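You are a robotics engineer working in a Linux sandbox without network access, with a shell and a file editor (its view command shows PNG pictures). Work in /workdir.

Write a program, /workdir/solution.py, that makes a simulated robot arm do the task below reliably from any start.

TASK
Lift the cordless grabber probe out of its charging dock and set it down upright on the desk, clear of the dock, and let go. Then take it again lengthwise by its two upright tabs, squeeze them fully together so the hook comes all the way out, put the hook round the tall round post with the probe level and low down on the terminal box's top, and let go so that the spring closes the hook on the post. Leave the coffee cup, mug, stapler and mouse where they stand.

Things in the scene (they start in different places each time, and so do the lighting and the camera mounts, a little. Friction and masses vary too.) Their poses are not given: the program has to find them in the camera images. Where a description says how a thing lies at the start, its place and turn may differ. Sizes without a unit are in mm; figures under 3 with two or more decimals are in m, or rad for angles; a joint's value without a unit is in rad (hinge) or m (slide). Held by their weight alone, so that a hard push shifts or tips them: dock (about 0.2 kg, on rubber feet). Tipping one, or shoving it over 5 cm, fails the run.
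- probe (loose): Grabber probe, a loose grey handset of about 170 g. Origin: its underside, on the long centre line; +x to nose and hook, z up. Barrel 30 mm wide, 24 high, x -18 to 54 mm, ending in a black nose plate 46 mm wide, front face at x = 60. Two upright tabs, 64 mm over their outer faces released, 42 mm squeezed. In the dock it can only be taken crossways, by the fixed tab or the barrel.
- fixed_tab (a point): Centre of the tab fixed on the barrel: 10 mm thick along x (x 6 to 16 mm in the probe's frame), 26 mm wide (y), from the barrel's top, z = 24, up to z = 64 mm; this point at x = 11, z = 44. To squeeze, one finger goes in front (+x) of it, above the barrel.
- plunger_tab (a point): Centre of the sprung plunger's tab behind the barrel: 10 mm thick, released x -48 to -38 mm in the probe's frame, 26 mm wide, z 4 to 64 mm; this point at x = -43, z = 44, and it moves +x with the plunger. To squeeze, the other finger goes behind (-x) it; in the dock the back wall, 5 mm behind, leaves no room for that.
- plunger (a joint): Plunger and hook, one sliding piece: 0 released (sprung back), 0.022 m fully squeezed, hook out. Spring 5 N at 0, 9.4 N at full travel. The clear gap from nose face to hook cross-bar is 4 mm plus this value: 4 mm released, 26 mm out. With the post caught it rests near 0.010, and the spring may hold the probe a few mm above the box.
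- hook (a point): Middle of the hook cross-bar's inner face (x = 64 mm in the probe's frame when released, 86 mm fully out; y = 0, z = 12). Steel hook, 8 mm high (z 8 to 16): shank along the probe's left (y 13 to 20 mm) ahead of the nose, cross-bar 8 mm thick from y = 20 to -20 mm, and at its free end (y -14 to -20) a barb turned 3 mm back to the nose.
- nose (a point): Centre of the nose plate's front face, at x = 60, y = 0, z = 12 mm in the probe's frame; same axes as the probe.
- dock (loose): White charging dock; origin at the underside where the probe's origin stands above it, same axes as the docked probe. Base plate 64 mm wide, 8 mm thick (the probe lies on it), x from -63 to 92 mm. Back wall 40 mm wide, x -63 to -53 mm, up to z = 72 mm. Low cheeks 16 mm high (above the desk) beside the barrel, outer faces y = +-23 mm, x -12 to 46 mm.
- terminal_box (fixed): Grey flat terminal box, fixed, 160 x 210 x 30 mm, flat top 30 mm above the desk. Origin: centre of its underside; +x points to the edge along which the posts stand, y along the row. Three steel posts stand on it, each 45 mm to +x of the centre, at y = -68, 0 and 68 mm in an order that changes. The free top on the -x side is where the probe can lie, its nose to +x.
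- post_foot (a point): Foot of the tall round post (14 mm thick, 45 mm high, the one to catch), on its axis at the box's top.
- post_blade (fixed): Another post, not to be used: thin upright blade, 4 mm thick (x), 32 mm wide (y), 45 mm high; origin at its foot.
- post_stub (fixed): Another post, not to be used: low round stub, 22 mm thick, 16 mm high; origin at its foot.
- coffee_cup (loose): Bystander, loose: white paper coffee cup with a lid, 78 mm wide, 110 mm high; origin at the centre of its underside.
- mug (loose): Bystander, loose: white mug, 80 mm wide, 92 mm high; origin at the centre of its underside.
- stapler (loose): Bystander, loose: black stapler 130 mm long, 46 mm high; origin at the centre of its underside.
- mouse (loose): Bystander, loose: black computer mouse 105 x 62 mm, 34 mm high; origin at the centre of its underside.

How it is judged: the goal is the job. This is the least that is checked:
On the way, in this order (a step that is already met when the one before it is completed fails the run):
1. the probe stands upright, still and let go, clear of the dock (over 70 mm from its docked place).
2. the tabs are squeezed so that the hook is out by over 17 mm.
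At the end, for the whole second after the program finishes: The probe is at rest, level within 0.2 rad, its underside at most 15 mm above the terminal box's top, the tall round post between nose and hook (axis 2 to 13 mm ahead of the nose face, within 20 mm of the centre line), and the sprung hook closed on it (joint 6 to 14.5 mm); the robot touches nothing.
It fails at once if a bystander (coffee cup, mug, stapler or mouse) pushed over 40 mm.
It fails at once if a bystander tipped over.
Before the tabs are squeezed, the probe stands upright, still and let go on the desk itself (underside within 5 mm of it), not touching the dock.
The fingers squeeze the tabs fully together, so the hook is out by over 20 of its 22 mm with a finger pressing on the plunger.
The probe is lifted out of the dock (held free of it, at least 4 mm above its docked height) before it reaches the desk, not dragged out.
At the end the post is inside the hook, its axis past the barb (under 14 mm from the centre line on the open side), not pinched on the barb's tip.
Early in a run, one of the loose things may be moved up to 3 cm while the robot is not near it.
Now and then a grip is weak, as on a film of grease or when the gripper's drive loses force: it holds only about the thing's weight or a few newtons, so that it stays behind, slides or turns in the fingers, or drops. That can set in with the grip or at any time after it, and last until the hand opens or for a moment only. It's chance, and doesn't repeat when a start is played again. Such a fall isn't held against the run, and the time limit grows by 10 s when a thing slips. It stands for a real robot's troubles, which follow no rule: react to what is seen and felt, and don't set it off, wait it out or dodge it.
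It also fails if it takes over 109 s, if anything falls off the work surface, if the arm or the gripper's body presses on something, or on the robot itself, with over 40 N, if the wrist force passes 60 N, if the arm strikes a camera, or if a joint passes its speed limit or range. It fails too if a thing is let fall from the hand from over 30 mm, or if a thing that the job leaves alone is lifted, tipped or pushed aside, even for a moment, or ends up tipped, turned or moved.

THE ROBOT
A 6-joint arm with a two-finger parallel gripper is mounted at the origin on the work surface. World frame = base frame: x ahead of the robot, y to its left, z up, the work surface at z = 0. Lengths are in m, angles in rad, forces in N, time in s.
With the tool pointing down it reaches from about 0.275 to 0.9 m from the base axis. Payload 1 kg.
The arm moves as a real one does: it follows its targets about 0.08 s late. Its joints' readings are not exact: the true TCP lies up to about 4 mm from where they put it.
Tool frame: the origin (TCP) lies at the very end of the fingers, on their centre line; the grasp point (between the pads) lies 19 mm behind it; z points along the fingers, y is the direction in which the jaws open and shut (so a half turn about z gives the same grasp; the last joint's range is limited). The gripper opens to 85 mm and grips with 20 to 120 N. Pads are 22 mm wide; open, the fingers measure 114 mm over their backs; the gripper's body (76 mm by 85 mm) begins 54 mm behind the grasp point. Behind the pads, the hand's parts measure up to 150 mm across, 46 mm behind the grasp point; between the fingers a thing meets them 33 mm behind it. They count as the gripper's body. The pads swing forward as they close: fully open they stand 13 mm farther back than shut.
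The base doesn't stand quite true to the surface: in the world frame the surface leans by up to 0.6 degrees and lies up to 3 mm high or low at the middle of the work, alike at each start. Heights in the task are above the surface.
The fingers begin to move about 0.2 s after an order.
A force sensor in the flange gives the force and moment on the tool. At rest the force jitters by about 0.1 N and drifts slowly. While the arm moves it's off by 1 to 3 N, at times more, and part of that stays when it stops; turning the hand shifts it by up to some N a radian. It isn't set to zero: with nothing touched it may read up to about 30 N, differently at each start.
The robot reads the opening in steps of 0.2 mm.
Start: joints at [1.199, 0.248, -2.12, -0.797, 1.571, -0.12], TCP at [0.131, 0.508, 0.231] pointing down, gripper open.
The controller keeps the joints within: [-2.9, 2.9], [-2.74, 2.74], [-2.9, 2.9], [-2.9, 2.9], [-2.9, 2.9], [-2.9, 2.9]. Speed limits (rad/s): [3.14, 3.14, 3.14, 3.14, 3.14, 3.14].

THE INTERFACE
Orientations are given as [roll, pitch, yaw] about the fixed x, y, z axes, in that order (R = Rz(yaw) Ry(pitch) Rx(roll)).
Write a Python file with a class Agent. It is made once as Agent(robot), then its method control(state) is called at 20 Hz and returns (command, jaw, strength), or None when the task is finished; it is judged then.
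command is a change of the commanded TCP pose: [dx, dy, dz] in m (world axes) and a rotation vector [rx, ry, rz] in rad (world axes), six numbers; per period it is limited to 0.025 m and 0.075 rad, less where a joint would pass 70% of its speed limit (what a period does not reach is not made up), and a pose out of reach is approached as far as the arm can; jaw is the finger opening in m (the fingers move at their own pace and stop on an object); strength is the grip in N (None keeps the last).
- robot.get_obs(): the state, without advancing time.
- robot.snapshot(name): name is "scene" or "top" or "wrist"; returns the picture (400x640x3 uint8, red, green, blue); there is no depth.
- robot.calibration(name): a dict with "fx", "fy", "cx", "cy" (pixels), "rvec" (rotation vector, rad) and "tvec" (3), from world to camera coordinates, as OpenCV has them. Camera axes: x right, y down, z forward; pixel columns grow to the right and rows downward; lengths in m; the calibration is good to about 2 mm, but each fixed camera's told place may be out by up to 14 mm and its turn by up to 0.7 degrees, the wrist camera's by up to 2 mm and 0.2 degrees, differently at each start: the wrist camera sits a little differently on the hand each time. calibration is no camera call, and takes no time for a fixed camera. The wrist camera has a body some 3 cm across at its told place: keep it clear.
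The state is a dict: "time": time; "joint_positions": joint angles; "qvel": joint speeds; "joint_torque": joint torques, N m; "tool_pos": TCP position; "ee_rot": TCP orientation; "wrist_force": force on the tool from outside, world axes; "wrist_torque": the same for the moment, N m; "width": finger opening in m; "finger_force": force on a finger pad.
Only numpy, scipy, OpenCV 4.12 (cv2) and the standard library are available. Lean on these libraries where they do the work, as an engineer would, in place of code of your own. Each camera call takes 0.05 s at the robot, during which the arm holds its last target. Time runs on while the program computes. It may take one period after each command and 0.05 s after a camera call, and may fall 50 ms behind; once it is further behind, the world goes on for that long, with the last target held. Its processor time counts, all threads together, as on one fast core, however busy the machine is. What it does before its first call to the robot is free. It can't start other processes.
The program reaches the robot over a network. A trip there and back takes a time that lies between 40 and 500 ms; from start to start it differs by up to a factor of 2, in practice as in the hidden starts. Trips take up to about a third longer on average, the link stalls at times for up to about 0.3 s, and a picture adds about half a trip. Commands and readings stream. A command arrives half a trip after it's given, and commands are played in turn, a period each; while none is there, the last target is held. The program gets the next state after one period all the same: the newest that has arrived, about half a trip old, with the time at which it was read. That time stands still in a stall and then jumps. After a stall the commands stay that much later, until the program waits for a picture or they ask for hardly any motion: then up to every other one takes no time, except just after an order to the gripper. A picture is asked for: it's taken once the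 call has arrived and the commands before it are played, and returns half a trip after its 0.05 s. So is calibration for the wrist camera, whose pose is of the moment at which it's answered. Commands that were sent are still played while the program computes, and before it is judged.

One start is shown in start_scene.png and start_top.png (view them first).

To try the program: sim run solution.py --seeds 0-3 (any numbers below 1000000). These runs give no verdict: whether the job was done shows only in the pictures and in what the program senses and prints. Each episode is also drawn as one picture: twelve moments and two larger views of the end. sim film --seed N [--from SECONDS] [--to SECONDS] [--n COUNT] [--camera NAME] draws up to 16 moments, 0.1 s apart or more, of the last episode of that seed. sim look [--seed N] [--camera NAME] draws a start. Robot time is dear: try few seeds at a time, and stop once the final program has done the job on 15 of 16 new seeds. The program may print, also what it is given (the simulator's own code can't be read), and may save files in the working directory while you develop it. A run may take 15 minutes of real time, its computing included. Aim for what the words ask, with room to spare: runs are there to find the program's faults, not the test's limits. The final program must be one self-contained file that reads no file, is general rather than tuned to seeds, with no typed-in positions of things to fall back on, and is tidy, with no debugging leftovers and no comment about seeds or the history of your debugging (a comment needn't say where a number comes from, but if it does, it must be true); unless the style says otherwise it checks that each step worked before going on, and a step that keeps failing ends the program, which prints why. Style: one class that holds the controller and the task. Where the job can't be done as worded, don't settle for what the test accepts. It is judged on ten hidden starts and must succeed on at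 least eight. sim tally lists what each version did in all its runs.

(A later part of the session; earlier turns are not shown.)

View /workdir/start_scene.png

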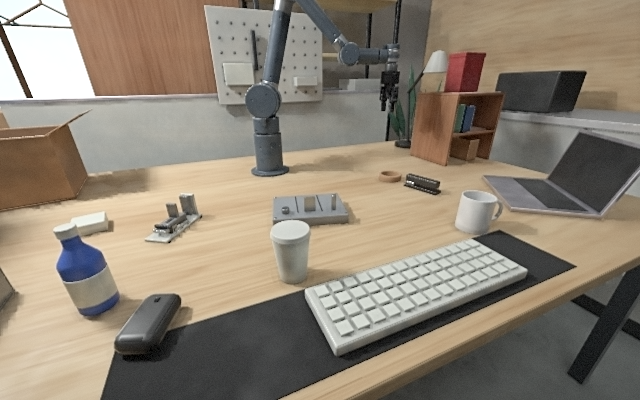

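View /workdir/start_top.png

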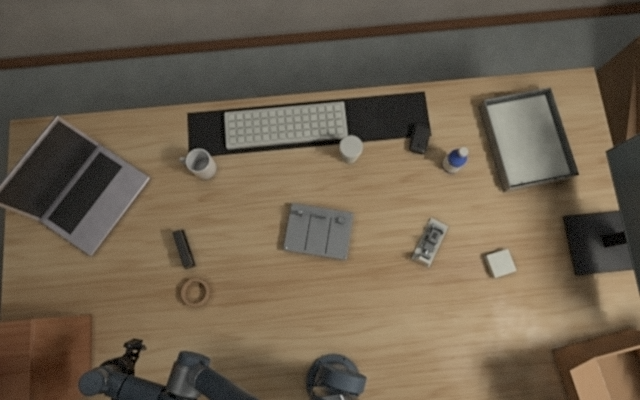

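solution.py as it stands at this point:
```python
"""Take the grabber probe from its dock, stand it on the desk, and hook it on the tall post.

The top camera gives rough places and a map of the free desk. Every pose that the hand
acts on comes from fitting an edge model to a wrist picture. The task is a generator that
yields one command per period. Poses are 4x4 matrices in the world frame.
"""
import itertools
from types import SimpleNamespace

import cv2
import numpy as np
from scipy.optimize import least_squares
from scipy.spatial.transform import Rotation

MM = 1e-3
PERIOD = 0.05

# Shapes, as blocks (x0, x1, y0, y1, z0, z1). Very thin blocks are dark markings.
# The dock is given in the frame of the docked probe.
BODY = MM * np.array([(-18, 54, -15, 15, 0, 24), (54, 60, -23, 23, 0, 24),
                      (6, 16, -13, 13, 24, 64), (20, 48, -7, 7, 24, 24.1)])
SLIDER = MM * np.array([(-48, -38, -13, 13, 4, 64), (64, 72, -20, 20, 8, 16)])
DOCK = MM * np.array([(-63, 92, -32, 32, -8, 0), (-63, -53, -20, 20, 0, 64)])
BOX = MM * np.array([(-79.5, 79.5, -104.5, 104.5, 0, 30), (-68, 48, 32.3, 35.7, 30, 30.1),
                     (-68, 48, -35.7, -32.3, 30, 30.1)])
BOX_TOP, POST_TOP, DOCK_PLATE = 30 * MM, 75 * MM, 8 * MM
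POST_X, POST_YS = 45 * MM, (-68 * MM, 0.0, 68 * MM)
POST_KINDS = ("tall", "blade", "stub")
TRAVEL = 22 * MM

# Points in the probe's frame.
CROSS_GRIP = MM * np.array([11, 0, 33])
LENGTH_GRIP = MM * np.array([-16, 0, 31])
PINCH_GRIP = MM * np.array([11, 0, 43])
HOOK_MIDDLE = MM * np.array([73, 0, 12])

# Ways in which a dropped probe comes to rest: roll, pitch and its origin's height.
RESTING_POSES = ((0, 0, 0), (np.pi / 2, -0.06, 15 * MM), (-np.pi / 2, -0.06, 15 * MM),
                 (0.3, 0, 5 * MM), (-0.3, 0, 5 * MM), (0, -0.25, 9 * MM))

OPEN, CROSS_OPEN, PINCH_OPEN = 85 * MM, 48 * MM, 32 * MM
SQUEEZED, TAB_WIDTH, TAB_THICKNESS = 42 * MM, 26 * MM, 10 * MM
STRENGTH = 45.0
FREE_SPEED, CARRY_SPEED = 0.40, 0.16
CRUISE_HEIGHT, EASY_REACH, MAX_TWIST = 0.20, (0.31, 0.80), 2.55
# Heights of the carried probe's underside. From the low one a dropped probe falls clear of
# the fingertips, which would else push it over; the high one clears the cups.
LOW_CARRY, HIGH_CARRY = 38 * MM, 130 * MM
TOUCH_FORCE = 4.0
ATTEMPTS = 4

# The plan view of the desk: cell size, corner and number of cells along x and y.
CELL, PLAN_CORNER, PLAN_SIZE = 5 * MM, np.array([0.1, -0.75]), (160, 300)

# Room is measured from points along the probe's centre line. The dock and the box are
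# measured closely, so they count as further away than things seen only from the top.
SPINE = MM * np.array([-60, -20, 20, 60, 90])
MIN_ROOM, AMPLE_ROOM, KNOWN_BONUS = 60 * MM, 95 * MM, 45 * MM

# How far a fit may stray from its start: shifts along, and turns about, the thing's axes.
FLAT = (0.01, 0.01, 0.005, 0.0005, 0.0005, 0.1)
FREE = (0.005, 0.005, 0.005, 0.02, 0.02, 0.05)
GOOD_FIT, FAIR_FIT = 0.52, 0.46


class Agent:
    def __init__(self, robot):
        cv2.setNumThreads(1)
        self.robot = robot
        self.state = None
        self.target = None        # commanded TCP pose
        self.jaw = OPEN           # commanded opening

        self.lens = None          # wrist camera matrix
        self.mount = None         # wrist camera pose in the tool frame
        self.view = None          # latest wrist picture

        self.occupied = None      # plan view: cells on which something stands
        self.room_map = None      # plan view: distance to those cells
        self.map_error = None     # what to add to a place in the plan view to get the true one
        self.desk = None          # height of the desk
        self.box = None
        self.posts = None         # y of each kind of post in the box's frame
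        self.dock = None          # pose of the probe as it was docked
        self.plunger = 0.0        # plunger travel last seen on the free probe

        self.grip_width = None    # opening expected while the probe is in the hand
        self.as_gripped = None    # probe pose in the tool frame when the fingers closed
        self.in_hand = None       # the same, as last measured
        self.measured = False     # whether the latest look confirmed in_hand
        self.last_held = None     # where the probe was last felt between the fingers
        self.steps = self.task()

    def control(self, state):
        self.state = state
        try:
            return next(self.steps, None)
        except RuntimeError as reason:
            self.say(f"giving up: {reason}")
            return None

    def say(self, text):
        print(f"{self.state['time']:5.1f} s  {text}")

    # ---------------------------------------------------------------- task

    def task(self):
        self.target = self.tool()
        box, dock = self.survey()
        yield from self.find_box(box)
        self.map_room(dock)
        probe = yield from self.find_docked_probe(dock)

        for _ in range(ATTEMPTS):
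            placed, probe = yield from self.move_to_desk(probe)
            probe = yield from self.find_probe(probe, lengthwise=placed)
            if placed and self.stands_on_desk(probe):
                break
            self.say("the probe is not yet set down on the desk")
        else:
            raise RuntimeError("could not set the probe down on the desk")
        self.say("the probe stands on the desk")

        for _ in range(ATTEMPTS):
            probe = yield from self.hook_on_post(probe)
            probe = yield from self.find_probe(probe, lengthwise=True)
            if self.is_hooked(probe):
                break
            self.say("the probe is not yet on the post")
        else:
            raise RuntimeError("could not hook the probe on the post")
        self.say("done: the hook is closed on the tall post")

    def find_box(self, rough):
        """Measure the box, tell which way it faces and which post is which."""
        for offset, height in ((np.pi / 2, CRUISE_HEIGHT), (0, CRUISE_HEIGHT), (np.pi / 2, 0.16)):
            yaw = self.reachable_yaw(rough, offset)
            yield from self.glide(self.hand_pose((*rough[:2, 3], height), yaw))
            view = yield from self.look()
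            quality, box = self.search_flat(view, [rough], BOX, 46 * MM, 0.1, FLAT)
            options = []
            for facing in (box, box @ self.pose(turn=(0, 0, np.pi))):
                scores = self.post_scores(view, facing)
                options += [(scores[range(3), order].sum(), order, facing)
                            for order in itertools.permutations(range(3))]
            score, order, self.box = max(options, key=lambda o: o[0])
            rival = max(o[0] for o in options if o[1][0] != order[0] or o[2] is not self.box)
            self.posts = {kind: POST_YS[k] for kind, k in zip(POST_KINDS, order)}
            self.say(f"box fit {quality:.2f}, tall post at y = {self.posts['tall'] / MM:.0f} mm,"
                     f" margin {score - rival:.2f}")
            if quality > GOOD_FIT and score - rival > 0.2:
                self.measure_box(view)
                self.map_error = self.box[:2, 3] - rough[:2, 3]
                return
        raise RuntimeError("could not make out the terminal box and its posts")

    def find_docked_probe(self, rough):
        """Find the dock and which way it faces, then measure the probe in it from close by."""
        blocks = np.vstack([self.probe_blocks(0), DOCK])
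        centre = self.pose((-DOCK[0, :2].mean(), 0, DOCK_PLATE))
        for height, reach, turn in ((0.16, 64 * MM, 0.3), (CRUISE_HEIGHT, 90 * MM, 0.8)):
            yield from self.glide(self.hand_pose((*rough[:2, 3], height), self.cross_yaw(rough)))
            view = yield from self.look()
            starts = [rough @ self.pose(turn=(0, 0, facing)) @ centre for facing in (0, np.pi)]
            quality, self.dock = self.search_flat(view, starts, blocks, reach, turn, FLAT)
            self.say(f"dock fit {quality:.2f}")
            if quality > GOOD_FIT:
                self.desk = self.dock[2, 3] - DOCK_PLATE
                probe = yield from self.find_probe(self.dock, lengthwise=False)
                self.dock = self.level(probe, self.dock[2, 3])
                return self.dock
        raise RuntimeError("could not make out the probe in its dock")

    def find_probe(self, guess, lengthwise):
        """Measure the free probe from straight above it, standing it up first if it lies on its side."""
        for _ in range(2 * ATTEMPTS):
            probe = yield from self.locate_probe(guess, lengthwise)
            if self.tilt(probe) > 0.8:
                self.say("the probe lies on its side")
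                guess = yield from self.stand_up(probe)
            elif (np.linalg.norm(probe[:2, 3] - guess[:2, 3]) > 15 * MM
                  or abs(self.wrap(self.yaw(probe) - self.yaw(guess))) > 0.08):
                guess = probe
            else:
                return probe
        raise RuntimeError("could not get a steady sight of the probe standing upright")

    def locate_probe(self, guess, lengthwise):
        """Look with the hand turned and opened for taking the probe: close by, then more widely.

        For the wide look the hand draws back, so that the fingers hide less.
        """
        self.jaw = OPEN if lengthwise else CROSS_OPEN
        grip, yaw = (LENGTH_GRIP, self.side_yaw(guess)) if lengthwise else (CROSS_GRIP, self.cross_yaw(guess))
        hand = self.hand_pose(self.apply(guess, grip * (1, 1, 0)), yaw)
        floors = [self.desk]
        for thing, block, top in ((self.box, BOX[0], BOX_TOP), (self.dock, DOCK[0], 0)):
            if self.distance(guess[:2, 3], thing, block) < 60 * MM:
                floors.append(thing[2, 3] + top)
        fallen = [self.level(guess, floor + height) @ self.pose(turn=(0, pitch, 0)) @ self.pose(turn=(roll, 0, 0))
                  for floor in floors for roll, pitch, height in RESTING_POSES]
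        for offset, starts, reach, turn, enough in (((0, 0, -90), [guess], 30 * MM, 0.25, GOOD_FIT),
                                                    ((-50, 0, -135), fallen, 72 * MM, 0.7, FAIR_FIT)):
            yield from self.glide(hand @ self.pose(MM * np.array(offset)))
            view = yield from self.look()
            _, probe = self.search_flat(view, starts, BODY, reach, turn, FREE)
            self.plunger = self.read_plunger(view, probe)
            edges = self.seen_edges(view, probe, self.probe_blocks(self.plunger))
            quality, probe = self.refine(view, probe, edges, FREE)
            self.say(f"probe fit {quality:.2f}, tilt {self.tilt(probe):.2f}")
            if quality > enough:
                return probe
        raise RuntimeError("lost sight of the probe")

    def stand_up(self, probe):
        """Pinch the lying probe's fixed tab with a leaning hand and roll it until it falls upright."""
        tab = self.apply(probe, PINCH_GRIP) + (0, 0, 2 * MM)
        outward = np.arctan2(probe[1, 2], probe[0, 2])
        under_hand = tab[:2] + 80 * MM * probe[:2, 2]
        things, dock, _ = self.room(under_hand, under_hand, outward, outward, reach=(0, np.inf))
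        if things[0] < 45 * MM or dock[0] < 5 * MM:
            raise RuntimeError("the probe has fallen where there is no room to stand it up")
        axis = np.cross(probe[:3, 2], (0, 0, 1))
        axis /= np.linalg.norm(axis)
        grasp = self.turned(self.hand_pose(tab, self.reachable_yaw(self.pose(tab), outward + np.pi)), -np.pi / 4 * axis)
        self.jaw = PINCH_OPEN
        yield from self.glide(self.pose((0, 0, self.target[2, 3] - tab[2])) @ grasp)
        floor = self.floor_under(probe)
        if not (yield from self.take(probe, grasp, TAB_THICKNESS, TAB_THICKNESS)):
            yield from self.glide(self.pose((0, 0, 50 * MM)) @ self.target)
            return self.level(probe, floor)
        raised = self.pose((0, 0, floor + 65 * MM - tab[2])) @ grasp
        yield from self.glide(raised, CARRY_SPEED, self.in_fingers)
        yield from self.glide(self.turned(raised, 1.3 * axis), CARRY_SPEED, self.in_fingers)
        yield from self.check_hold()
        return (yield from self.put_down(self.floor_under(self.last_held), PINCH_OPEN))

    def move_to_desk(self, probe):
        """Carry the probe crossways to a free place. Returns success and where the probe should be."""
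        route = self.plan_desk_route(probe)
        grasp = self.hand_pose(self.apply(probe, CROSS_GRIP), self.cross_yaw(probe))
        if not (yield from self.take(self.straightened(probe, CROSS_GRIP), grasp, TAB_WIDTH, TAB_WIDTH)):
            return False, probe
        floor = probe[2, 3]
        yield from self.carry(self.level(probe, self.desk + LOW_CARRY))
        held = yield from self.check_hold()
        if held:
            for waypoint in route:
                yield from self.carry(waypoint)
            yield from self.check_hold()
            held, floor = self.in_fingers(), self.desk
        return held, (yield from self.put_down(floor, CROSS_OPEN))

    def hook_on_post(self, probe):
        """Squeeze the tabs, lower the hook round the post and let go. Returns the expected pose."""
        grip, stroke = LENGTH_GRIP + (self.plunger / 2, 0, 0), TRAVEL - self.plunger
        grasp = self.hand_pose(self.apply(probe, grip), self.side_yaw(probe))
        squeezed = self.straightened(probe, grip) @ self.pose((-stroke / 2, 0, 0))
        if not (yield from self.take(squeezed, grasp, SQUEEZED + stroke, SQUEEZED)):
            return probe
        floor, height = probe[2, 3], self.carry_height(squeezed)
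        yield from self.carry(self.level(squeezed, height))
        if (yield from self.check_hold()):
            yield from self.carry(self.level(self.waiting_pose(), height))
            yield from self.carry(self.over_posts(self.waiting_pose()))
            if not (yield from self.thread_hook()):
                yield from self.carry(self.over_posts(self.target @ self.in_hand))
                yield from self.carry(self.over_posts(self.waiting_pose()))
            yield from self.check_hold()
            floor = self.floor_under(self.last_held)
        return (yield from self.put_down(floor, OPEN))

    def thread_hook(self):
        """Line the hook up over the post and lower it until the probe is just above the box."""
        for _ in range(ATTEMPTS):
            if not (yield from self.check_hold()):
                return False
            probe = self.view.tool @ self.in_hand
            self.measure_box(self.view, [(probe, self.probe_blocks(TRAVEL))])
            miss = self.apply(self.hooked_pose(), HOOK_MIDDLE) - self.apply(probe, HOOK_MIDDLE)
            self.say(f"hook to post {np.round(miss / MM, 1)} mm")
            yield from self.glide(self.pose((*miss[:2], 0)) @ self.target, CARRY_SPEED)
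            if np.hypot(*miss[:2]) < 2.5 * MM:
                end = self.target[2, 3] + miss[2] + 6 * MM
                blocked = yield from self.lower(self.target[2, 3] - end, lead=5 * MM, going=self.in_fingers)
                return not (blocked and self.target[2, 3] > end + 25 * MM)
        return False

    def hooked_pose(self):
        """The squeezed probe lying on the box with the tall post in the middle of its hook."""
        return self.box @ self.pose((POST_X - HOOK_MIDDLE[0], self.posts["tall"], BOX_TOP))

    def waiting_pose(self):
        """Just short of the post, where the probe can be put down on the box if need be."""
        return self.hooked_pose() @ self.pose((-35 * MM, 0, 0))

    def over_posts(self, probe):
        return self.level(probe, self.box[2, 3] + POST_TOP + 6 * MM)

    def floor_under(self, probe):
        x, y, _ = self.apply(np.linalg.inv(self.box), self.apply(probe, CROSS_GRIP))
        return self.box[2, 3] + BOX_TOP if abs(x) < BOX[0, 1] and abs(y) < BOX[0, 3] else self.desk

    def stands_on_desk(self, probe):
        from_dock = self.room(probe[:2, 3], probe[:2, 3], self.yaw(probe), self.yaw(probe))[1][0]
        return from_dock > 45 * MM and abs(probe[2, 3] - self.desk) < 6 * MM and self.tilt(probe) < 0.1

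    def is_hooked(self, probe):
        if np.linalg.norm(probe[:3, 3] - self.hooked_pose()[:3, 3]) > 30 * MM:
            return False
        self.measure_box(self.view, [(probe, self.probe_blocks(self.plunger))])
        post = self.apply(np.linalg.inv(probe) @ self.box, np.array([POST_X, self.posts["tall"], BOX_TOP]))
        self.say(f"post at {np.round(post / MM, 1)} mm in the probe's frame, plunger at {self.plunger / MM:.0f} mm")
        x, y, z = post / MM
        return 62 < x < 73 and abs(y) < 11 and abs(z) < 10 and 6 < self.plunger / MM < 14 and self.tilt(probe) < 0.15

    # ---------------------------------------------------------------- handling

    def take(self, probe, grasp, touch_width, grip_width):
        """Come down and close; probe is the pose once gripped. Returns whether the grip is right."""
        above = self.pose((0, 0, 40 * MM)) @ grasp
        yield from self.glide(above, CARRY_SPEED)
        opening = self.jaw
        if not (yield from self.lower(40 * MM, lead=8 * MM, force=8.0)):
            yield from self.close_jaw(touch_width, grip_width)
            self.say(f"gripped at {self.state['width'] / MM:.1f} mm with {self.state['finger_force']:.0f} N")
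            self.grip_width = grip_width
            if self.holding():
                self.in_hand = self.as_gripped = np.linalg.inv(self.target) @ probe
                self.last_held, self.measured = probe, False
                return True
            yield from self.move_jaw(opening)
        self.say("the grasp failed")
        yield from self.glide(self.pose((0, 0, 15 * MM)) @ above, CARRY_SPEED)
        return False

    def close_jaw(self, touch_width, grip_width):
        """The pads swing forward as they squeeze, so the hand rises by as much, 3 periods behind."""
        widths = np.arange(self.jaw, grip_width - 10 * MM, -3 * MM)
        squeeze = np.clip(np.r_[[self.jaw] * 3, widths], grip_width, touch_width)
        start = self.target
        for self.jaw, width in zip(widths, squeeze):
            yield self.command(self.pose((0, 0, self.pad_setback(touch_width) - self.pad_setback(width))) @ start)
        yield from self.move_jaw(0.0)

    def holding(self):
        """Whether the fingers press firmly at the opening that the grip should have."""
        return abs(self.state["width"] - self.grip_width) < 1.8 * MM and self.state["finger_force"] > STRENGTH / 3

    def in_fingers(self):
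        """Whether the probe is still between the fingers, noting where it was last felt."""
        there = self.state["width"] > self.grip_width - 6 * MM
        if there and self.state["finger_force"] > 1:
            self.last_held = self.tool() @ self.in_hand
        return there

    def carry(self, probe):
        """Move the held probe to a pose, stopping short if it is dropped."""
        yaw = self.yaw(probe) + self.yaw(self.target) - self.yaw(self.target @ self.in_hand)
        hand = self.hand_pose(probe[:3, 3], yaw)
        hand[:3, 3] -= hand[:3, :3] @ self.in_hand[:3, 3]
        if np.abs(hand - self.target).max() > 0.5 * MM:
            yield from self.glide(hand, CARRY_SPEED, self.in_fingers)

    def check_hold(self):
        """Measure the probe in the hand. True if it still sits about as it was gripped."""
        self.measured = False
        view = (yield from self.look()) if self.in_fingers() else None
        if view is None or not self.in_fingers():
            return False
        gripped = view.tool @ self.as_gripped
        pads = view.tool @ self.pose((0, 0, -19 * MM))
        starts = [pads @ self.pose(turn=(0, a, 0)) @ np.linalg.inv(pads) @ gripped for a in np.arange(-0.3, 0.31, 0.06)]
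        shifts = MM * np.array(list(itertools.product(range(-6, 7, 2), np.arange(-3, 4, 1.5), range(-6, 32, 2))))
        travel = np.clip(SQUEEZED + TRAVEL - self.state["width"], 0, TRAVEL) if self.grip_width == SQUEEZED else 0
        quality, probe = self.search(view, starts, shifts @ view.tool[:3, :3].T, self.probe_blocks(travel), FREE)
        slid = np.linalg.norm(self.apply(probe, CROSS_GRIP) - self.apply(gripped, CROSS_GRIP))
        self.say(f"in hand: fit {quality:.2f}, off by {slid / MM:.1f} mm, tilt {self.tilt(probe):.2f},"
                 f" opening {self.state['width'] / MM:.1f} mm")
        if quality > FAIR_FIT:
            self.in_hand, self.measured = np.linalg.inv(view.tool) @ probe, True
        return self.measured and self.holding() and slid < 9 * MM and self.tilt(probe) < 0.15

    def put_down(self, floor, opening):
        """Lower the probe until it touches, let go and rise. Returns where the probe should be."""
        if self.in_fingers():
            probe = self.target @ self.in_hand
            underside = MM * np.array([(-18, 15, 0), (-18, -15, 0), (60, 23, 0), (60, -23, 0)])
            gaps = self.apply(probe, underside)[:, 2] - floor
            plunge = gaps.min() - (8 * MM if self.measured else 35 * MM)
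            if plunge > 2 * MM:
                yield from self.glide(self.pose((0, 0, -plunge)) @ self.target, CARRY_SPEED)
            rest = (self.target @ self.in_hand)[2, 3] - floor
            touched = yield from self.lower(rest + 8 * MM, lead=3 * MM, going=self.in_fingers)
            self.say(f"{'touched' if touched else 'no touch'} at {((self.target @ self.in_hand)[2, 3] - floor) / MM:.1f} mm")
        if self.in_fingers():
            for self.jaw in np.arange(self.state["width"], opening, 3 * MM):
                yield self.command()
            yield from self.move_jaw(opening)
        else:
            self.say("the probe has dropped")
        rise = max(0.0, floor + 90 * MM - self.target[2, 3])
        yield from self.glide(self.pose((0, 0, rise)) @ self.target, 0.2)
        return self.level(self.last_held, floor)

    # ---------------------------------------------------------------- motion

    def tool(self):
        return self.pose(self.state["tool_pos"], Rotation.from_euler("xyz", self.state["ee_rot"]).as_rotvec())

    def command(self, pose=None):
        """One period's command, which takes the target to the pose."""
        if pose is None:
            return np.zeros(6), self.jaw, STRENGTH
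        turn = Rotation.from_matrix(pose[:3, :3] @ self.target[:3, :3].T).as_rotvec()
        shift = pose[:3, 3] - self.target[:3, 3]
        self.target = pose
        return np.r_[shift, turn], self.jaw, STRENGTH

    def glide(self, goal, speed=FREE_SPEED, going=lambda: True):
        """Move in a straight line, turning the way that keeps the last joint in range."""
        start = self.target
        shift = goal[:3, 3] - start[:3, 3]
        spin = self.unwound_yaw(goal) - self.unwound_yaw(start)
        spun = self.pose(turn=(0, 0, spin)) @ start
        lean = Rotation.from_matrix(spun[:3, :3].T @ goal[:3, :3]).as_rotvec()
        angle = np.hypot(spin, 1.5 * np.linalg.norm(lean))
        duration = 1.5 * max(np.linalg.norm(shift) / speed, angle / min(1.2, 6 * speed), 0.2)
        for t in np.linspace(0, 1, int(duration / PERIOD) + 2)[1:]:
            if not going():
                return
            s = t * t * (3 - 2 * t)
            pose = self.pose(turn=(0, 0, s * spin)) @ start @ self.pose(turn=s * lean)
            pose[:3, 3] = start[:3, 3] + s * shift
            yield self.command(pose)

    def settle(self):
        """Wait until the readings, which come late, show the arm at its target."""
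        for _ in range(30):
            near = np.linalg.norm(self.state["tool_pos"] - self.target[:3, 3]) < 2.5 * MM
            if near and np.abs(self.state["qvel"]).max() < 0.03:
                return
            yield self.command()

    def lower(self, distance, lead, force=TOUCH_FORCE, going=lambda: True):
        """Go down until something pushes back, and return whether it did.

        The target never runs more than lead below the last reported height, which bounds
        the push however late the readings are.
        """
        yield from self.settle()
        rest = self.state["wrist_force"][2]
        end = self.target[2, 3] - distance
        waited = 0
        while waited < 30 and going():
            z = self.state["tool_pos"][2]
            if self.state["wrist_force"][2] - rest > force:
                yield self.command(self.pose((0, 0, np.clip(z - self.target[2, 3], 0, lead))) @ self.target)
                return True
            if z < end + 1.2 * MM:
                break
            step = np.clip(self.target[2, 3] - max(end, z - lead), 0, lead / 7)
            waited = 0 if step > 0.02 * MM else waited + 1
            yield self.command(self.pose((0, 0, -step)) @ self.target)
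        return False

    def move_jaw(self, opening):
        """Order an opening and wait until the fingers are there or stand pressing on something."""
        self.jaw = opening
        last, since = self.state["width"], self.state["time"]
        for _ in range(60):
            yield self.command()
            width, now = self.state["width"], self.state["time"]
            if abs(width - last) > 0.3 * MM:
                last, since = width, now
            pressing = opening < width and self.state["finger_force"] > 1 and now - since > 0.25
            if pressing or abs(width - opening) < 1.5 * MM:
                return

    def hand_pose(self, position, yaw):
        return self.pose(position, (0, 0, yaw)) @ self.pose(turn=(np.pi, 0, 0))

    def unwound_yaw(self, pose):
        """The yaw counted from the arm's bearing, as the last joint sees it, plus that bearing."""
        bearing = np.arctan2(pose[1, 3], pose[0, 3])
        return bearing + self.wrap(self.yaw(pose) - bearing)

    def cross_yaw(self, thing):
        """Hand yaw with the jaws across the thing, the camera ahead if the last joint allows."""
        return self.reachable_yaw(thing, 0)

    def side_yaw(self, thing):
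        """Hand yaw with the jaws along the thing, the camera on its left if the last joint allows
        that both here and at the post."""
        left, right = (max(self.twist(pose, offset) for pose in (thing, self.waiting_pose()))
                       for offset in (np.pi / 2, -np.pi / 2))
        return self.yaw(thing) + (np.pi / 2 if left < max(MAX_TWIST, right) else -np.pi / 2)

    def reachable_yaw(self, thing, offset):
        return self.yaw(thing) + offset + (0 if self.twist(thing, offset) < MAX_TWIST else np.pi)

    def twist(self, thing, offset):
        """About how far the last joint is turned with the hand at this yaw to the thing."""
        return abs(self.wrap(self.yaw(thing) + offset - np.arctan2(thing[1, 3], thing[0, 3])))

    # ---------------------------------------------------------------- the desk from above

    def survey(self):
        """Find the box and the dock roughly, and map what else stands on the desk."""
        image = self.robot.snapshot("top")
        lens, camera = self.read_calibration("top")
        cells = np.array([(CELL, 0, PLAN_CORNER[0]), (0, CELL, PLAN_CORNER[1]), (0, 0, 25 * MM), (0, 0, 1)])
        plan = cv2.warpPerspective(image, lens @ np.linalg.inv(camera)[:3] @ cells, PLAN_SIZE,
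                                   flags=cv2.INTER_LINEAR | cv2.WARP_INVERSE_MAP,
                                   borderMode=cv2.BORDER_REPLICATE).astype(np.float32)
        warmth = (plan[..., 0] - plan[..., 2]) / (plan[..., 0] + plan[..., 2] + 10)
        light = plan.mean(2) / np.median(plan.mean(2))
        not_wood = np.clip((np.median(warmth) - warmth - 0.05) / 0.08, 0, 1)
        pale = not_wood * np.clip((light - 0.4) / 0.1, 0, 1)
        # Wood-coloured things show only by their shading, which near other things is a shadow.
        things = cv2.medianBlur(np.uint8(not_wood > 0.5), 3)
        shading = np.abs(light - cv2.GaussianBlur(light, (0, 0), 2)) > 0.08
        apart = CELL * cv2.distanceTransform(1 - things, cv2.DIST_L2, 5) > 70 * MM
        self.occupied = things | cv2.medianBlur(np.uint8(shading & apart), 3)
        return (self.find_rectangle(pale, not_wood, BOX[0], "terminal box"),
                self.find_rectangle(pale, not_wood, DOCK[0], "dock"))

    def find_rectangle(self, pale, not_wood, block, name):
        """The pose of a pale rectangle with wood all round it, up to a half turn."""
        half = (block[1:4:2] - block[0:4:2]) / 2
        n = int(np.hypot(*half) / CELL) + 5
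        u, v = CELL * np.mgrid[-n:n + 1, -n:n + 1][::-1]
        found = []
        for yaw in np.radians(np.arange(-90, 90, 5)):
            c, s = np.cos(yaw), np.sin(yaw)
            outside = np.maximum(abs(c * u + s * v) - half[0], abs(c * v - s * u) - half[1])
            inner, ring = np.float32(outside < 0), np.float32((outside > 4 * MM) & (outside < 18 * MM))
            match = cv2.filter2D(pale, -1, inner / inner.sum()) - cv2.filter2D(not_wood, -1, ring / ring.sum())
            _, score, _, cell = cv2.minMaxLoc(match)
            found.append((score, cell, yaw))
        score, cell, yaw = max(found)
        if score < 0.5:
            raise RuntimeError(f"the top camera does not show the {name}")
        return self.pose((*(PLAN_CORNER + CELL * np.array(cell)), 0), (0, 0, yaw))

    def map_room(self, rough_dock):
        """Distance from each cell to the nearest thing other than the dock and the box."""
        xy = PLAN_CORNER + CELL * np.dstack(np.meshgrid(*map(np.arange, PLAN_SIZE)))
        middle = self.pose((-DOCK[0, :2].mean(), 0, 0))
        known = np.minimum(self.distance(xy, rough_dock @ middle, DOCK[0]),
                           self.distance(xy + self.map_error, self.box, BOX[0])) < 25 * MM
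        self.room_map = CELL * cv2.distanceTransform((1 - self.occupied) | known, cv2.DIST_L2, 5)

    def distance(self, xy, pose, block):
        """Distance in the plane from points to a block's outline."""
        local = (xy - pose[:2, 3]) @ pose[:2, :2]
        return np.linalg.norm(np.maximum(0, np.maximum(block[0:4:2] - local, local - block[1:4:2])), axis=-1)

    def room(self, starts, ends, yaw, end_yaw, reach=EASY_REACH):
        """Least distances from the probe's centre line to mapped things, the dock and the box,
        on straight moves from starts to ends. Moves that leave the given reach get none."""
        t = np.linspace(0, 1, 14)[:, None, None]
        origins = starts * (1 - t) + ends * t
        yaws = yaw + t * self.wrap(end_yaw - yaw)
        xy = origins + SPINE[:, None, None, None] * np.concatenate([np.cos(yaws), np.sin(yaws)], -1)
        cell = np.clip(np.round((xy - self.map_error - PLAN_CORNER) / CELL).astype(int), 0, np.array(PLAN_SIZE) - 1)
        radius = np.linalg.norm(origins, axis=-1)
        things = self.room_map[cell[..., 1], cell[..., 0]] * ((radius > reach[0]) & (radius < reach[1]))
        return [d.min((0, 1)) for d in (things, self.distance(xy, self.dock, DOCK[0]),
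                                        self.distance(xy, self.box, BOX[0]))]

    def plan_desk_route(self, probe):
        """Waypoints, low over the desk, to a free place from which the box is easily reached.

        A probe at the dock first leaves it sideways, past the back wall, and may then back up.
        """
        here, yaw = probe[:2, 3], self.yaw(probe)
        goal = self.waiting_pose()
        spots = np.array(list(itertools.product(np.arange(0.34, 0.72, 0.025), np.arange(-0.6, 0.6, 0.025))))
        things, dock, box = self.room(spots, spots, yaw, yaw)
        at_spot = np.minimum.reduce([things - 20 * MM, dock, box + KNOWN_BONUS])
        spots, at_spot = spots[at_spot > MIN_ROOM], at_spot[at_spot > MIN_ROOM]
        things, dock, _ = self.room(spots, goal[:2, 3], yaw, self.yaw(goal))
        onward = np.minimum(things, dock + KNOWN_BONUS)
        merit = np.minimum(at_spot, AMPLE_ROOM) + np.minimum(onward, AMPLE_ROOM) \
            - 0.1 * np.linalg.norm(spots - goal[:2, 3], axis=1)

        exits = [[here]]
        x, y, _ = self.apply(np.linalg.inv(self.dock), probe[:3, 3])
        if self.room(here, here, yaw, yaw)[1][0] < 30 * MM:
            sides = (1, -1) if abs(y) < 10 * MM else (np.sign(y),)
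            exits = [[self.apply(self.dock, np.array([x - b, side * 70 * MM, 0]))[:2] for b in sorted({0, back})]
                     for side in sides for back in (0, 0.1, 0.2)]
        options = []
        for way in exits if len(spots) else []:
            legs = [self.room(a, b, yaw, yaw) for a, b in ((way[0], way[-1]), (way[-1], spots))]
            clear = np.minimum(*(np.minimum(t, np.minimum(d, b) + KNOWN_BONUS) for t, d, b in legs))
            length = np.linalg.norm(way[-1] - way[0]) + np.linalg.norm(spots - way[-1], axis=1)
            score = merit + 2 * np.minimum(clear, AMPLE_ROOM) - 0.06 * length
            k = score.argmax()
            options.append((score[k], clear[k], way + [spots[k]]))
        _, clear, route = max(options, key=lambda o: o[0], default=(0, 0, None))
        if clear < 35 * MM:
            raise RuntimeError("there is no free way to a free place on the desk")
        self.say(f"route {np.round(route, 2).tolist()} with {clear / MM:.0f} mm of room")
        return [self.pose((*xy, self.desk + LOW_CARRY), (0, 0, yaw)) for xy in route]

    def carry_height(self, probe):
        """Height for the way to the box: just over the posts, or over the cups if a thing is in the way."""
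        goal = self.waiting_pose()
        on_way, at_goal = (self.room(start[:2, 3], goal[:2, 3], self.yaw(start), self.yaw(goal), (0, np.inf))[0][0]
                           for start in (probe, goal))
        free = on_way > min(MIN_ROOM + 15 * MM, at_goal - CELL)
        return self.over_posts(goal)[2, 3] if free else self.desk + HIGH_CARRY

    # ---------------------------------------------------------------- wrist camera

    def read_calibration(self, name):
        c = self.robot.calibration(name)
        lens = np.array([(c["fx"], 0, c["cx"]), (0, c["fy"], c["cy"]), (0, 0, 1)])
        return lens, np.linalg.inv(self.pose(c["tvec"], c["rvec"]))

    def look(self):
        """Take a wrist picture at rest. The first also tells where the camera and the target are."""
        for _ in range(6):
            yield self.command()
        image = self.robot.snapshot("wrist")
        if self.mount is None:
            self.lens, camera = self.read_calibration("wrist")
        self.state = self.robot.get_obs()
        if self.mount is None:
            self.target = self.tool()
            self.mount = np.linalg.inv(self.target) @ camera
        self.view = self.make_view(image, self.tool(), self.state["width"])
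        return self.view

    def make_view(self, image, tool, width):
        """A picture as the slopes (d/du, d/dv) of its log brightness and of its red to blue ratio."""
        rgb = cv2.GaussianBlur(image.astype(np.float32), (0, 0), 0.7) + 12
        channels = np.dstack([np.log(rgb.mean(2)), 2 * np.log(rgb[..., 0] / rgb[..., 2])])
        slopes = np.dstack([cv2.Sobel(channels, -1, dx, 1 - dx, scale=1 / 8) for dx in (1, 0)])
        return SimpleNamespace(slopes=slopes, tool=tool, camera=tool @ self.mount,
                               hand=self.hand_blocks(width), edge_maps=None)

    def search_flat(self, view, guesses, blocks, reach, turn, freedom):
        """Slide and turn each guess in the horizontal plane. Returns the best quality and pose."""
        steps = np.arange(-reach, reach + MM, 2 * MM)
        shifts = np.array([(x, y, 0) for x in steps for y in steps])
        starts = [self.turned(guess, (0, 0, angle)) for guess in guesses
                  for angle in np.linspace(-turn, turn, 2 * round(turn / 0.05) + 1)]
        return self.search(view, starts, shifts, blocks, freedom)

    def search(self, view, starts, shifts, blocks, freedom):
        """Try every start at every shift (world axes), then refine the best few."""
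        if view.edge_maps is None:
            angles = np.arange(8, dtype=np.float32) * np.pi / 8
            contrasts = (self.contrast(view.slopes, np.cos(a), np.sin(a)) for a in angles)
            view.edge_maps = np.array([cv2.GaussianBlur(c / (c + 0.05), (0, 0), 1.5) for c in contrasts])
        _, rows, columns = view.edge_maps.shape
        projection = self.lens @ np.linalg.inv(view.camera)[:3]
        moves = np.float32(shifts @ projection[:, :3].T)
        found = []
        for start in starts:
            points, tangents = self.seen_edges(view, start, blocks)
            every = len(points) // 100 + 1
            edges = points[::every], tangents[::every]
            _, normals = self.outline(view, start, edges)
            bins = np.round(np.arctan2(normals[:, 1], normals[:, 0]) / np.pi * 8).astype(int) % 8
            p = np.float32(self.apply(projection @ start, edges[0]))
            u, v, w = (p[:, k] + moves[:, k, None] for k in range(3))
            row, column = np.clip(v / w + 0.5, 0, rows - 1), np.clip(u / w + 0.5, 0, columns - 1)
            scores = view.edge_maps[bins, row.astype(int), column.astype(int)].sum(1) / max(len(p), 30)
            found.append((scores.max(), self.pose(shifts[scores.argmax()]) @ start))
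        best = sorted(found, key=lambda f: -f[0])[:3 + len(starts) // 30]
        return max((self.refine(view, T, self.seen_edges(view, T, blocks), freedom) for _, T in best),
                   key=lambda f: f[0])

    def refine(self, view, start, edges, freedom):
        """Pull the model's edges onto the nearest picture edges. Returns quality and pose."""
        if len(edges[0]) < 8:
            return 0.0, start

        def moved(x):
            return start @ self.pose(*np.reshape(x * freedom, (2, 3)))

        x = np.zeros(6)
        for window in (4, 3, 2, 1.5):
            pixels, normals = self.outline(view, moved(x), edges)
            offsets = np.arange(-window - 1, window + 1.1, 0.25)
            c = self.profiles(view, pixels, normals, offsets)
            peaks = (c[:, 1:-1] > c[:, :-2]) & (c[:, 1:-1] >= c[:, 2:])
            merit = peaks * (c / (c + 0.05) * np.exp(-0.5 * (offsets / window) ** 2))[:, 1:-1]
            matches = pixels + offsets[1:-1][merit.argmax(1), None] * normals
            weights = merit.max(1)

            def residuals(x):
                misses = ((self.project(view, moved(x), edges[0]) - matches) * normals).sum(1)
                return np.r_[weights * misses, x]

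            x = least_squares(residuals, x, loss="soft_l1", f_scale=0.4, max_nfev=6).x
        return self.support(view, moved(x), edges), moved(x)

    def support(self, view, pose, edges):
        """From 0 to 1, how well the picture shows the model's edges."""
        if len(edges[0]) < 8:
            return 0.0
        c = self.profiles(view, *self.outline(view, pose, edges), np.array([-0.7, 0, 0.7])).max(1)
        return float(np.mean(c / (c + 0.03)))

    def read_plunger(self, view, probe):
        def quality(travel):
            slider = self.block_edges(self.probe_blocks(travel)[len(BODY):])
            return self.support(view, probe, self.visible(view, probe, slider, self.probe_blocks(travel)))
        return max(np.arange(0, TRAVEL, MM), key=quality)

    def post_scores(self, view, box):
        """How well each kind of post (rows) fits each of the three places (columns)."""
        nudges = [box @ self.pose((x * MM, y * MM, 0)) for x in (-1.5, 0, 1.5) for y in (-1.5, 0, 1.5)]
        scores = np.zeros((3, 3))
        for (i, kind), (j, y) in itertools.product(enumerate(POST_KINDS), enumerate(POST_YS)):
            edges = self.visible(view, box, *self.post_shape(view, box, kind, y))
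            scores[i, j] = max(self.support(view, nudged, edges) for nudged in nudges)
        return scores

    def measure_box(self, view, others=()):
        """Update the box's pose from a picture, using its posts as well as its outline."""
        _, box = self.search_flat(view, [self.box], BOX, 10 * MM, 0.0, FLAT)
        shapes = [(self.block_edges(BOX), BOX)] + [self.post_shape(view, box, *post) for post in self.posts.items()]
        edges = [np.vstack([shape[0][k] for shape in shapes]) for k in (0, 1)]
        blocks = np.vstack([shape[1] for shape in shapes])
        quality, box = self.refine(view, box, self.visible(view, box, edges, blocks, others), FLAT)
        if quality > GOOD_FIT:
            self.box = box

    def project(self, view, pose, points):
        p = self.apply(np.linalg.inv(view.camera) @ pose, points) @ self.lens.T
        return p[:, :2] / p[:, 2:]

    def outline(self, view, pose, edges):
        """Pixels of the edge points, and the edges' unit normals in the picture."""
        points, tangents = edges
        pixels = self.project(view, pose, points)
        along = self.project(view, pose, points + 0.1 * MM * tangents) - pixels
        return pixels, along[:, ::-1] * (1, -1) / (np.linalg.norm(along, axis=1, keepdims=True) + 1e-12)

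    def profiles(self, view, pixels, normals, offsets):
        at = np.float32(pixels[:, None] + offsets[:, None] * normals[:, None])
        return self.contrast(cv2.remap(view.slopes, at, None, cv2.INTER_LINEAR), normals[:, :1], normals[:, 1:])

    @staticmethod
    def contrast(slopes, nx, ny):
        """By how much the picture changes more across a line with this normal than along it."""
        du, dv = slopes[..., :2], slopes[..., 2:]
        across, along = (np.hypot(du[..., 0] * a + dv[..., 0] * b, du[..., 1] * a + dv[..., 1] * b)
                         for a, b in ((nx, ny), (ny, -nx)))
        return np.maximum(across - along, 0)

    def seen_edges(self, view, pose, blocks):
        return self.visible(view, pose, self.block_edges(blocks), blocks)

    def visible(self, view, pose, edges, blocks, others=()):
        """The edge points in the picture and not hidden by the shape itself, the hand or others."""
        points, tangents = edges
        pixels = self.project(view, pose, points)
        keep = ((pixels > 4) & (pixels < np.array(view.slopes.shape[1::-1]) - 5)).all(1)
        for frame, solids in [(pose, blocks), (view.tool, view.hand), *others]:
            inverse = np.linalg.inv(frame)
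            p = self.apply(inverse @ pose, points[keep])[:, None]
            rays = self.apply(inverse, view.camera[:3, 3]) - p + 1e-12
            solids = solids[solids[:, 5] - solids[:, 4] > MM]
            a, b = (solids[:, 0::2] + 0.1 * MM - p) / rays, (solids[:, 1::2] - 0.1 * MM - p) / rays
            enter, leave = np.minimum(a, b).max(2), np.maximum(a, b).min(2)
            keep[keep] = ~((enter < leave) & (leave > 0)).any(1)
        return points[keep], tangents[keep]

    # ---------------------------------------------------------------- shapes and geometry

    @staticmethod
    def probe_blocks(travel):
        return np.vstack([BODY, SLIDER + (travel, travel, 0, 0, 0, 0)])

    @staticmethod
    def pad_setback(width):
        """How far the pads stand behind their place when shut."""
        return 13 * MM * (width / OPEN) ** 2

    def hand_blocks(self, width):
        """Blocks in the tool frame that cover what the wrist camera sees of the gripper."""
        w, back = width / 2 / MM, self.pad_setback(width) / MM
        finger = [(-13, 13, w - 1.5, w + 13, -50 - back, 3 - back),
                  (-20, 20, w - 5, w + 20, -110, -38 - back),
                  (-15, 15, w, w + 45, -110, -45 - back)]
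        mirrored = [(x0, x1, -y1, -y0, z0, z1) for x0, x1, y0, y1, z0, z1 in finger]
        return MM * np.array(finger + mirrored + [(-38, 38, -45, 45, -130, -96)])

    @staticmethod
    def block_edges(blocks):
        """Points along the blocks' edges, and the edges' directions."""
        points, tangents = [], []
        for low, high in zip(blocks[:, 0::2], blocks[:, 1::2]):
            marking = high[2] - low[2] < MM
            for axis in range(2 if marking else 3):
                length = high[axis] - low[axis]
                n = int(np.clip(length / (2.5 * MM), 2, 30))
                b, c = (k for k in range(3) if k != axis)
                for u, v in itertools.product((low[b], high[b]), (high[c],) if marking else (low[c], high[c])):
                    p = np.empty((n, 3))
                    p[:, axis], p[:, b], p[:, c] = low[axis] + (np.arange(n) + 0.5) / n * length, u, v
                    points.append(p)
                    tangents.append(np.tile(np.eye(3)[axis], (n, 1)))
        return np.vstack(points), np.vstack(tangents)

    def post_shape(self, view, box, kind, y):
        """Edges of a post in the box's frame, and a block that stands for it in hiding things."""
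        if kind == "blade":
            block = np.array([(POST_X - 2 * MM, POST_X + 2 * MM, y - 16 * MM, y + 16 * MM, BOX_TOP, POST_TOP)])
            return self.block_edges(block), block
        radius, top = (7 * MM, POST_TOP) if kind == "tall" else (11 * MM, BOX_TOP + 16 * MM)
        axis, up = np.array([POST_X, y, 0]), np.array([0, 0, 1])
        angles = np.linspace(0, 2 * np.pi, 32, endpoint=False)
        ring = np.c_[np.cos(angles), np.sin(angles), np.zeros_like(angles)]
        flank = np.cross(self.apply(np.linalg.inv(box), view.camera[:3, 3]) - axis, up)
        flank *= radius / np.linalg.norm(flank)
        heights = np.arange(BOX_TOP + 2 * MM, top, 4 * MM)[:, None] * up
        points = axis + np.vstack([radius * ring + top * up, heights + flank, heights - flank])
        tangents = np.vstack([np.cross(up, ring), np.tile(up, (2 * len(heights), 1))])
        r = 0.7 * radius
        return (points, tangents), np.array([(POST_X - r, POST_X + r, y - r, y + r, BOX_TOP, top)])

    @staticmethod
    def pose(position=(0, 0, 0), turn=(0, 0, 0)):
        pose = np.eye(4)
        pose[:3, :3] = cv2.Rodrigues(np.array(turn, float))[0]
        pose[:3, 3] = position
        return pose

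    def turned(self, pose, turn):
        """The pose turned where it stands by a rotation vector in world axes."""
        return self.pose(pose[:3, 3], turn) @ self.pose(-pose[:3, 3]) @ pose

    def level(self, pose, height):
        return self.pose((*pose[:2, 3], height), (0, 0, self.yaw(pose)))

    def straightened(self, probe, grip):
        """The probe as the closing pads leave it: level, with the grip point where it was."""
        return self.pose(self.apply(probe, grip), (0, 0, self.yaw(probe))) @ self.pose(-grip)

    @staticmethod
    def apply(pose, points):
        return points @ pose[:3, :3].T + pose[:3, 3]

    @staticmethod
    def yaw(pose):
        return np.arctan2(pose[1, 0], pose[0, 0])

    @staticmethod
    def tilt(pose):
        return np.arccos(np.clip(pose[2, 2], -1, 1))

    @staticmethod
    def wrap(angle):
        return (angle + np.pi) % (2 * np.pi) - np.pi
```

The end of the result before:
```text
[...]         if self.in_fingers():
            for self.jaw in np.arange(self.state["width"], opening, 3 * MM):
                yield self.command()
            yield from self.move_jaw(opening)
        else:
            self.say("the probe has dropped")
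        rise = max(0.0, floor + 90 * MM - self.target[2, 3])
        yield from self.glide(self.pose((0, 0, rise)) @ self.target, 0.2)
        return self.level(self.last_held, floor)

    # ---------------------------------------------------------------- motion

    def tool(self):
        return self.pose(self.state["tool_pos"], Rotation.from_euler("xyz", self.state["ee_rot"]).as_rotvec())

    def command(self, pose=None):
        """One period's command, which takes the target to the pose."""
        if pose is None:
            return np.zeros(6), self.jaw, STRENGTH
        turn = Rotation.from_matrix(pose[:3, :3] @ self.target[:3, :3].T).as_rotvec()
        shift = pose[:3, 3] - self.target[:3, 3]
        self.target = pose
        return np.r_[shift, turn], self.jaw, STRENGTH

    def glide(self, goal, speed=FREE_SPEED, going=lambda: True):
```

```bash
cd /workdir; python3 - <<'E'
s=open('solution.py').read()
def rep(a,b):
    global s
    assert s.count(a)==1,(a,s.count(a))
    s=s.replace(a,b)
rep("""        route = self.plan_desk_route(probe)
""","""        route = self.plan_desk_route(probe)
        self.jaw = CROSS_OPEN
""")
rep("        floor = self.floor_under(probe)\n","        floor = probe[2, 3] - LYING_HEIGHT\n")
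rep("self.put_down(self.floor_under(self.last_held), PINCH_OPEN)","self.put_down(floor, PINCH_OPEN)")
rep("""RESTING_POSES = ((0, 0, 0), (np.pi / 2, -0.06, 15 * MM), (-np.pi / 2, -0.06, 15 * MM),""","""LYING_HEIGHT = 15 * MM
RESTING_POSES = ((0, 0, 0), (np.pi / 2, -0.06, LYING_HEIGHT), (-np.pi / 2, -0.06, LYING_HEIGHT),""")
rep("""            floor = self.floor_under(self.last_held)
""","""            over_box = self.distance(self.last_held[:2, 3], self.box, BOX[0]) < 40 * MM
            floor = self.box[2, 3] + BOX_TOP if over_box else self.desk
""")
a=s.index("    def floor_under"); b=s.index("    def stands_on_desk")
s=s[:a]+s[b:]
rep("""        return abs(self.state["width"] - self.grip_width) < 1.8 * MM and""","""        return -3 * MM < self.state["width"] - self.grip_width < 0.6 * MM and""")
rep("""            self.say(f"{'touched' if touched else 'no touch'} at {((self.target @ self.in_hand)[2, 3] - floor) / MM:.1f} mm")
""","""            self.say("touched down" if touched else "lowered without feeling a touch")
""")
rep("""            rest = (self.target @ self.in_hand)[2, 3] - floor
            touched = yield from self.lower(rest + 8 * MM,""","""            height = (self.target @ self.in_hand)[2, 3] - floor
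            touched = yield from self.lower(height + 8 * MM,""")
rep("# Heights of the carried","\n# Heights of the carried")
rep("TOUCH_FORCE = 4.0\nATTEMPTS = 4\n","")
rep("STRENGTH = 45.0\n","STRENGTH, TOUCH_FORCE = 45.0, 4.0\nATTEMPTS = 4\n")
rep("GOOD_FIT, FAIR_FIT = 0.52, 0.46","\n# Edge support at which a fit is taken at once, and the least at which it is taken at all.\nGOOD_FIT, FAIR_FIT = 0.52, 0.46")
open('solution.py','w').write(s)
E
rm -f looks.txt; for s in $(seq 100 135); do sim look --seed $s --camera top >> looks.txt; done
cat > t6.py <<'E'
import pickle,glob
from solution import *
c=pickle.load(open(sorted(glob.glob('d/p0*'))[4],'rb'))['top'][1]
class R:
    def snapshot(s,n): return s.im
    def calibration(s,n): return c
T=[]
for line in open('looks.txt'):
    r=R();r.im=cv2.imread(line.split()[1])[...,::-1].copy();a=Agent(r);a.state={'time':0}
    b,d=a.survey();a.box=b;a.map_error=np.zeros(2);a.desk=0;a.dock=d@a.pose((-.0145,0,.008));a.map_room(d)
    for y in (-.068,.068):
        a.posts={'tall':y};Rt=a.plan_desk_route(a.dock);h=a.carry_height(Rt[-1])
        if h>.1: print('HIGH')
    K,C=a.read_calibration('top');px=lambda p:tuple((lambda q:(q[:2]/q[2]).astype(int))(K@a.apply(np.linalg.inv(C),p)))
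    m=r.im[...,::-1].copy();W=[a.dock]+Rt+[a.waiting_pose()]
    for A,B in zip(W,W[1:]): cv2.line(m,px(A[:3,3]),px(B[:3,3]),(0,0,255))
    for A in W: cv2.line(m,px(a.apply(A,np.array([-.048,0,0]))),px(a.apply(A,np.array([.09,0,0]))),(0,255,0),1)
    T.append(m[110:340,170:490])
cv2.imwrite('m.png',np.vstack([np.hstack(T[i:i+6]) for i in range(0,36,6)]))
E
OMP_NUM_THREADS=1 python3 t6.py | awk '{print $1=="HIGH"?$1:$(NF-3)}' | tr '\n' ' '
```

View /workdir/m.png

```text
83 83 83 83 45 45 43 43 83 83 83 83 63 63 67 67 83 83 83 83 83 83 83 83 83 83 83 83 83 83 83 83 45 45 83 83 83 83 83 83 83 83 83 83 83 83 83 83 83 83 83 83 83 83 83 83 83 83 63 63 62 62 83 83 83 83 83 83 83 83 83 83
```

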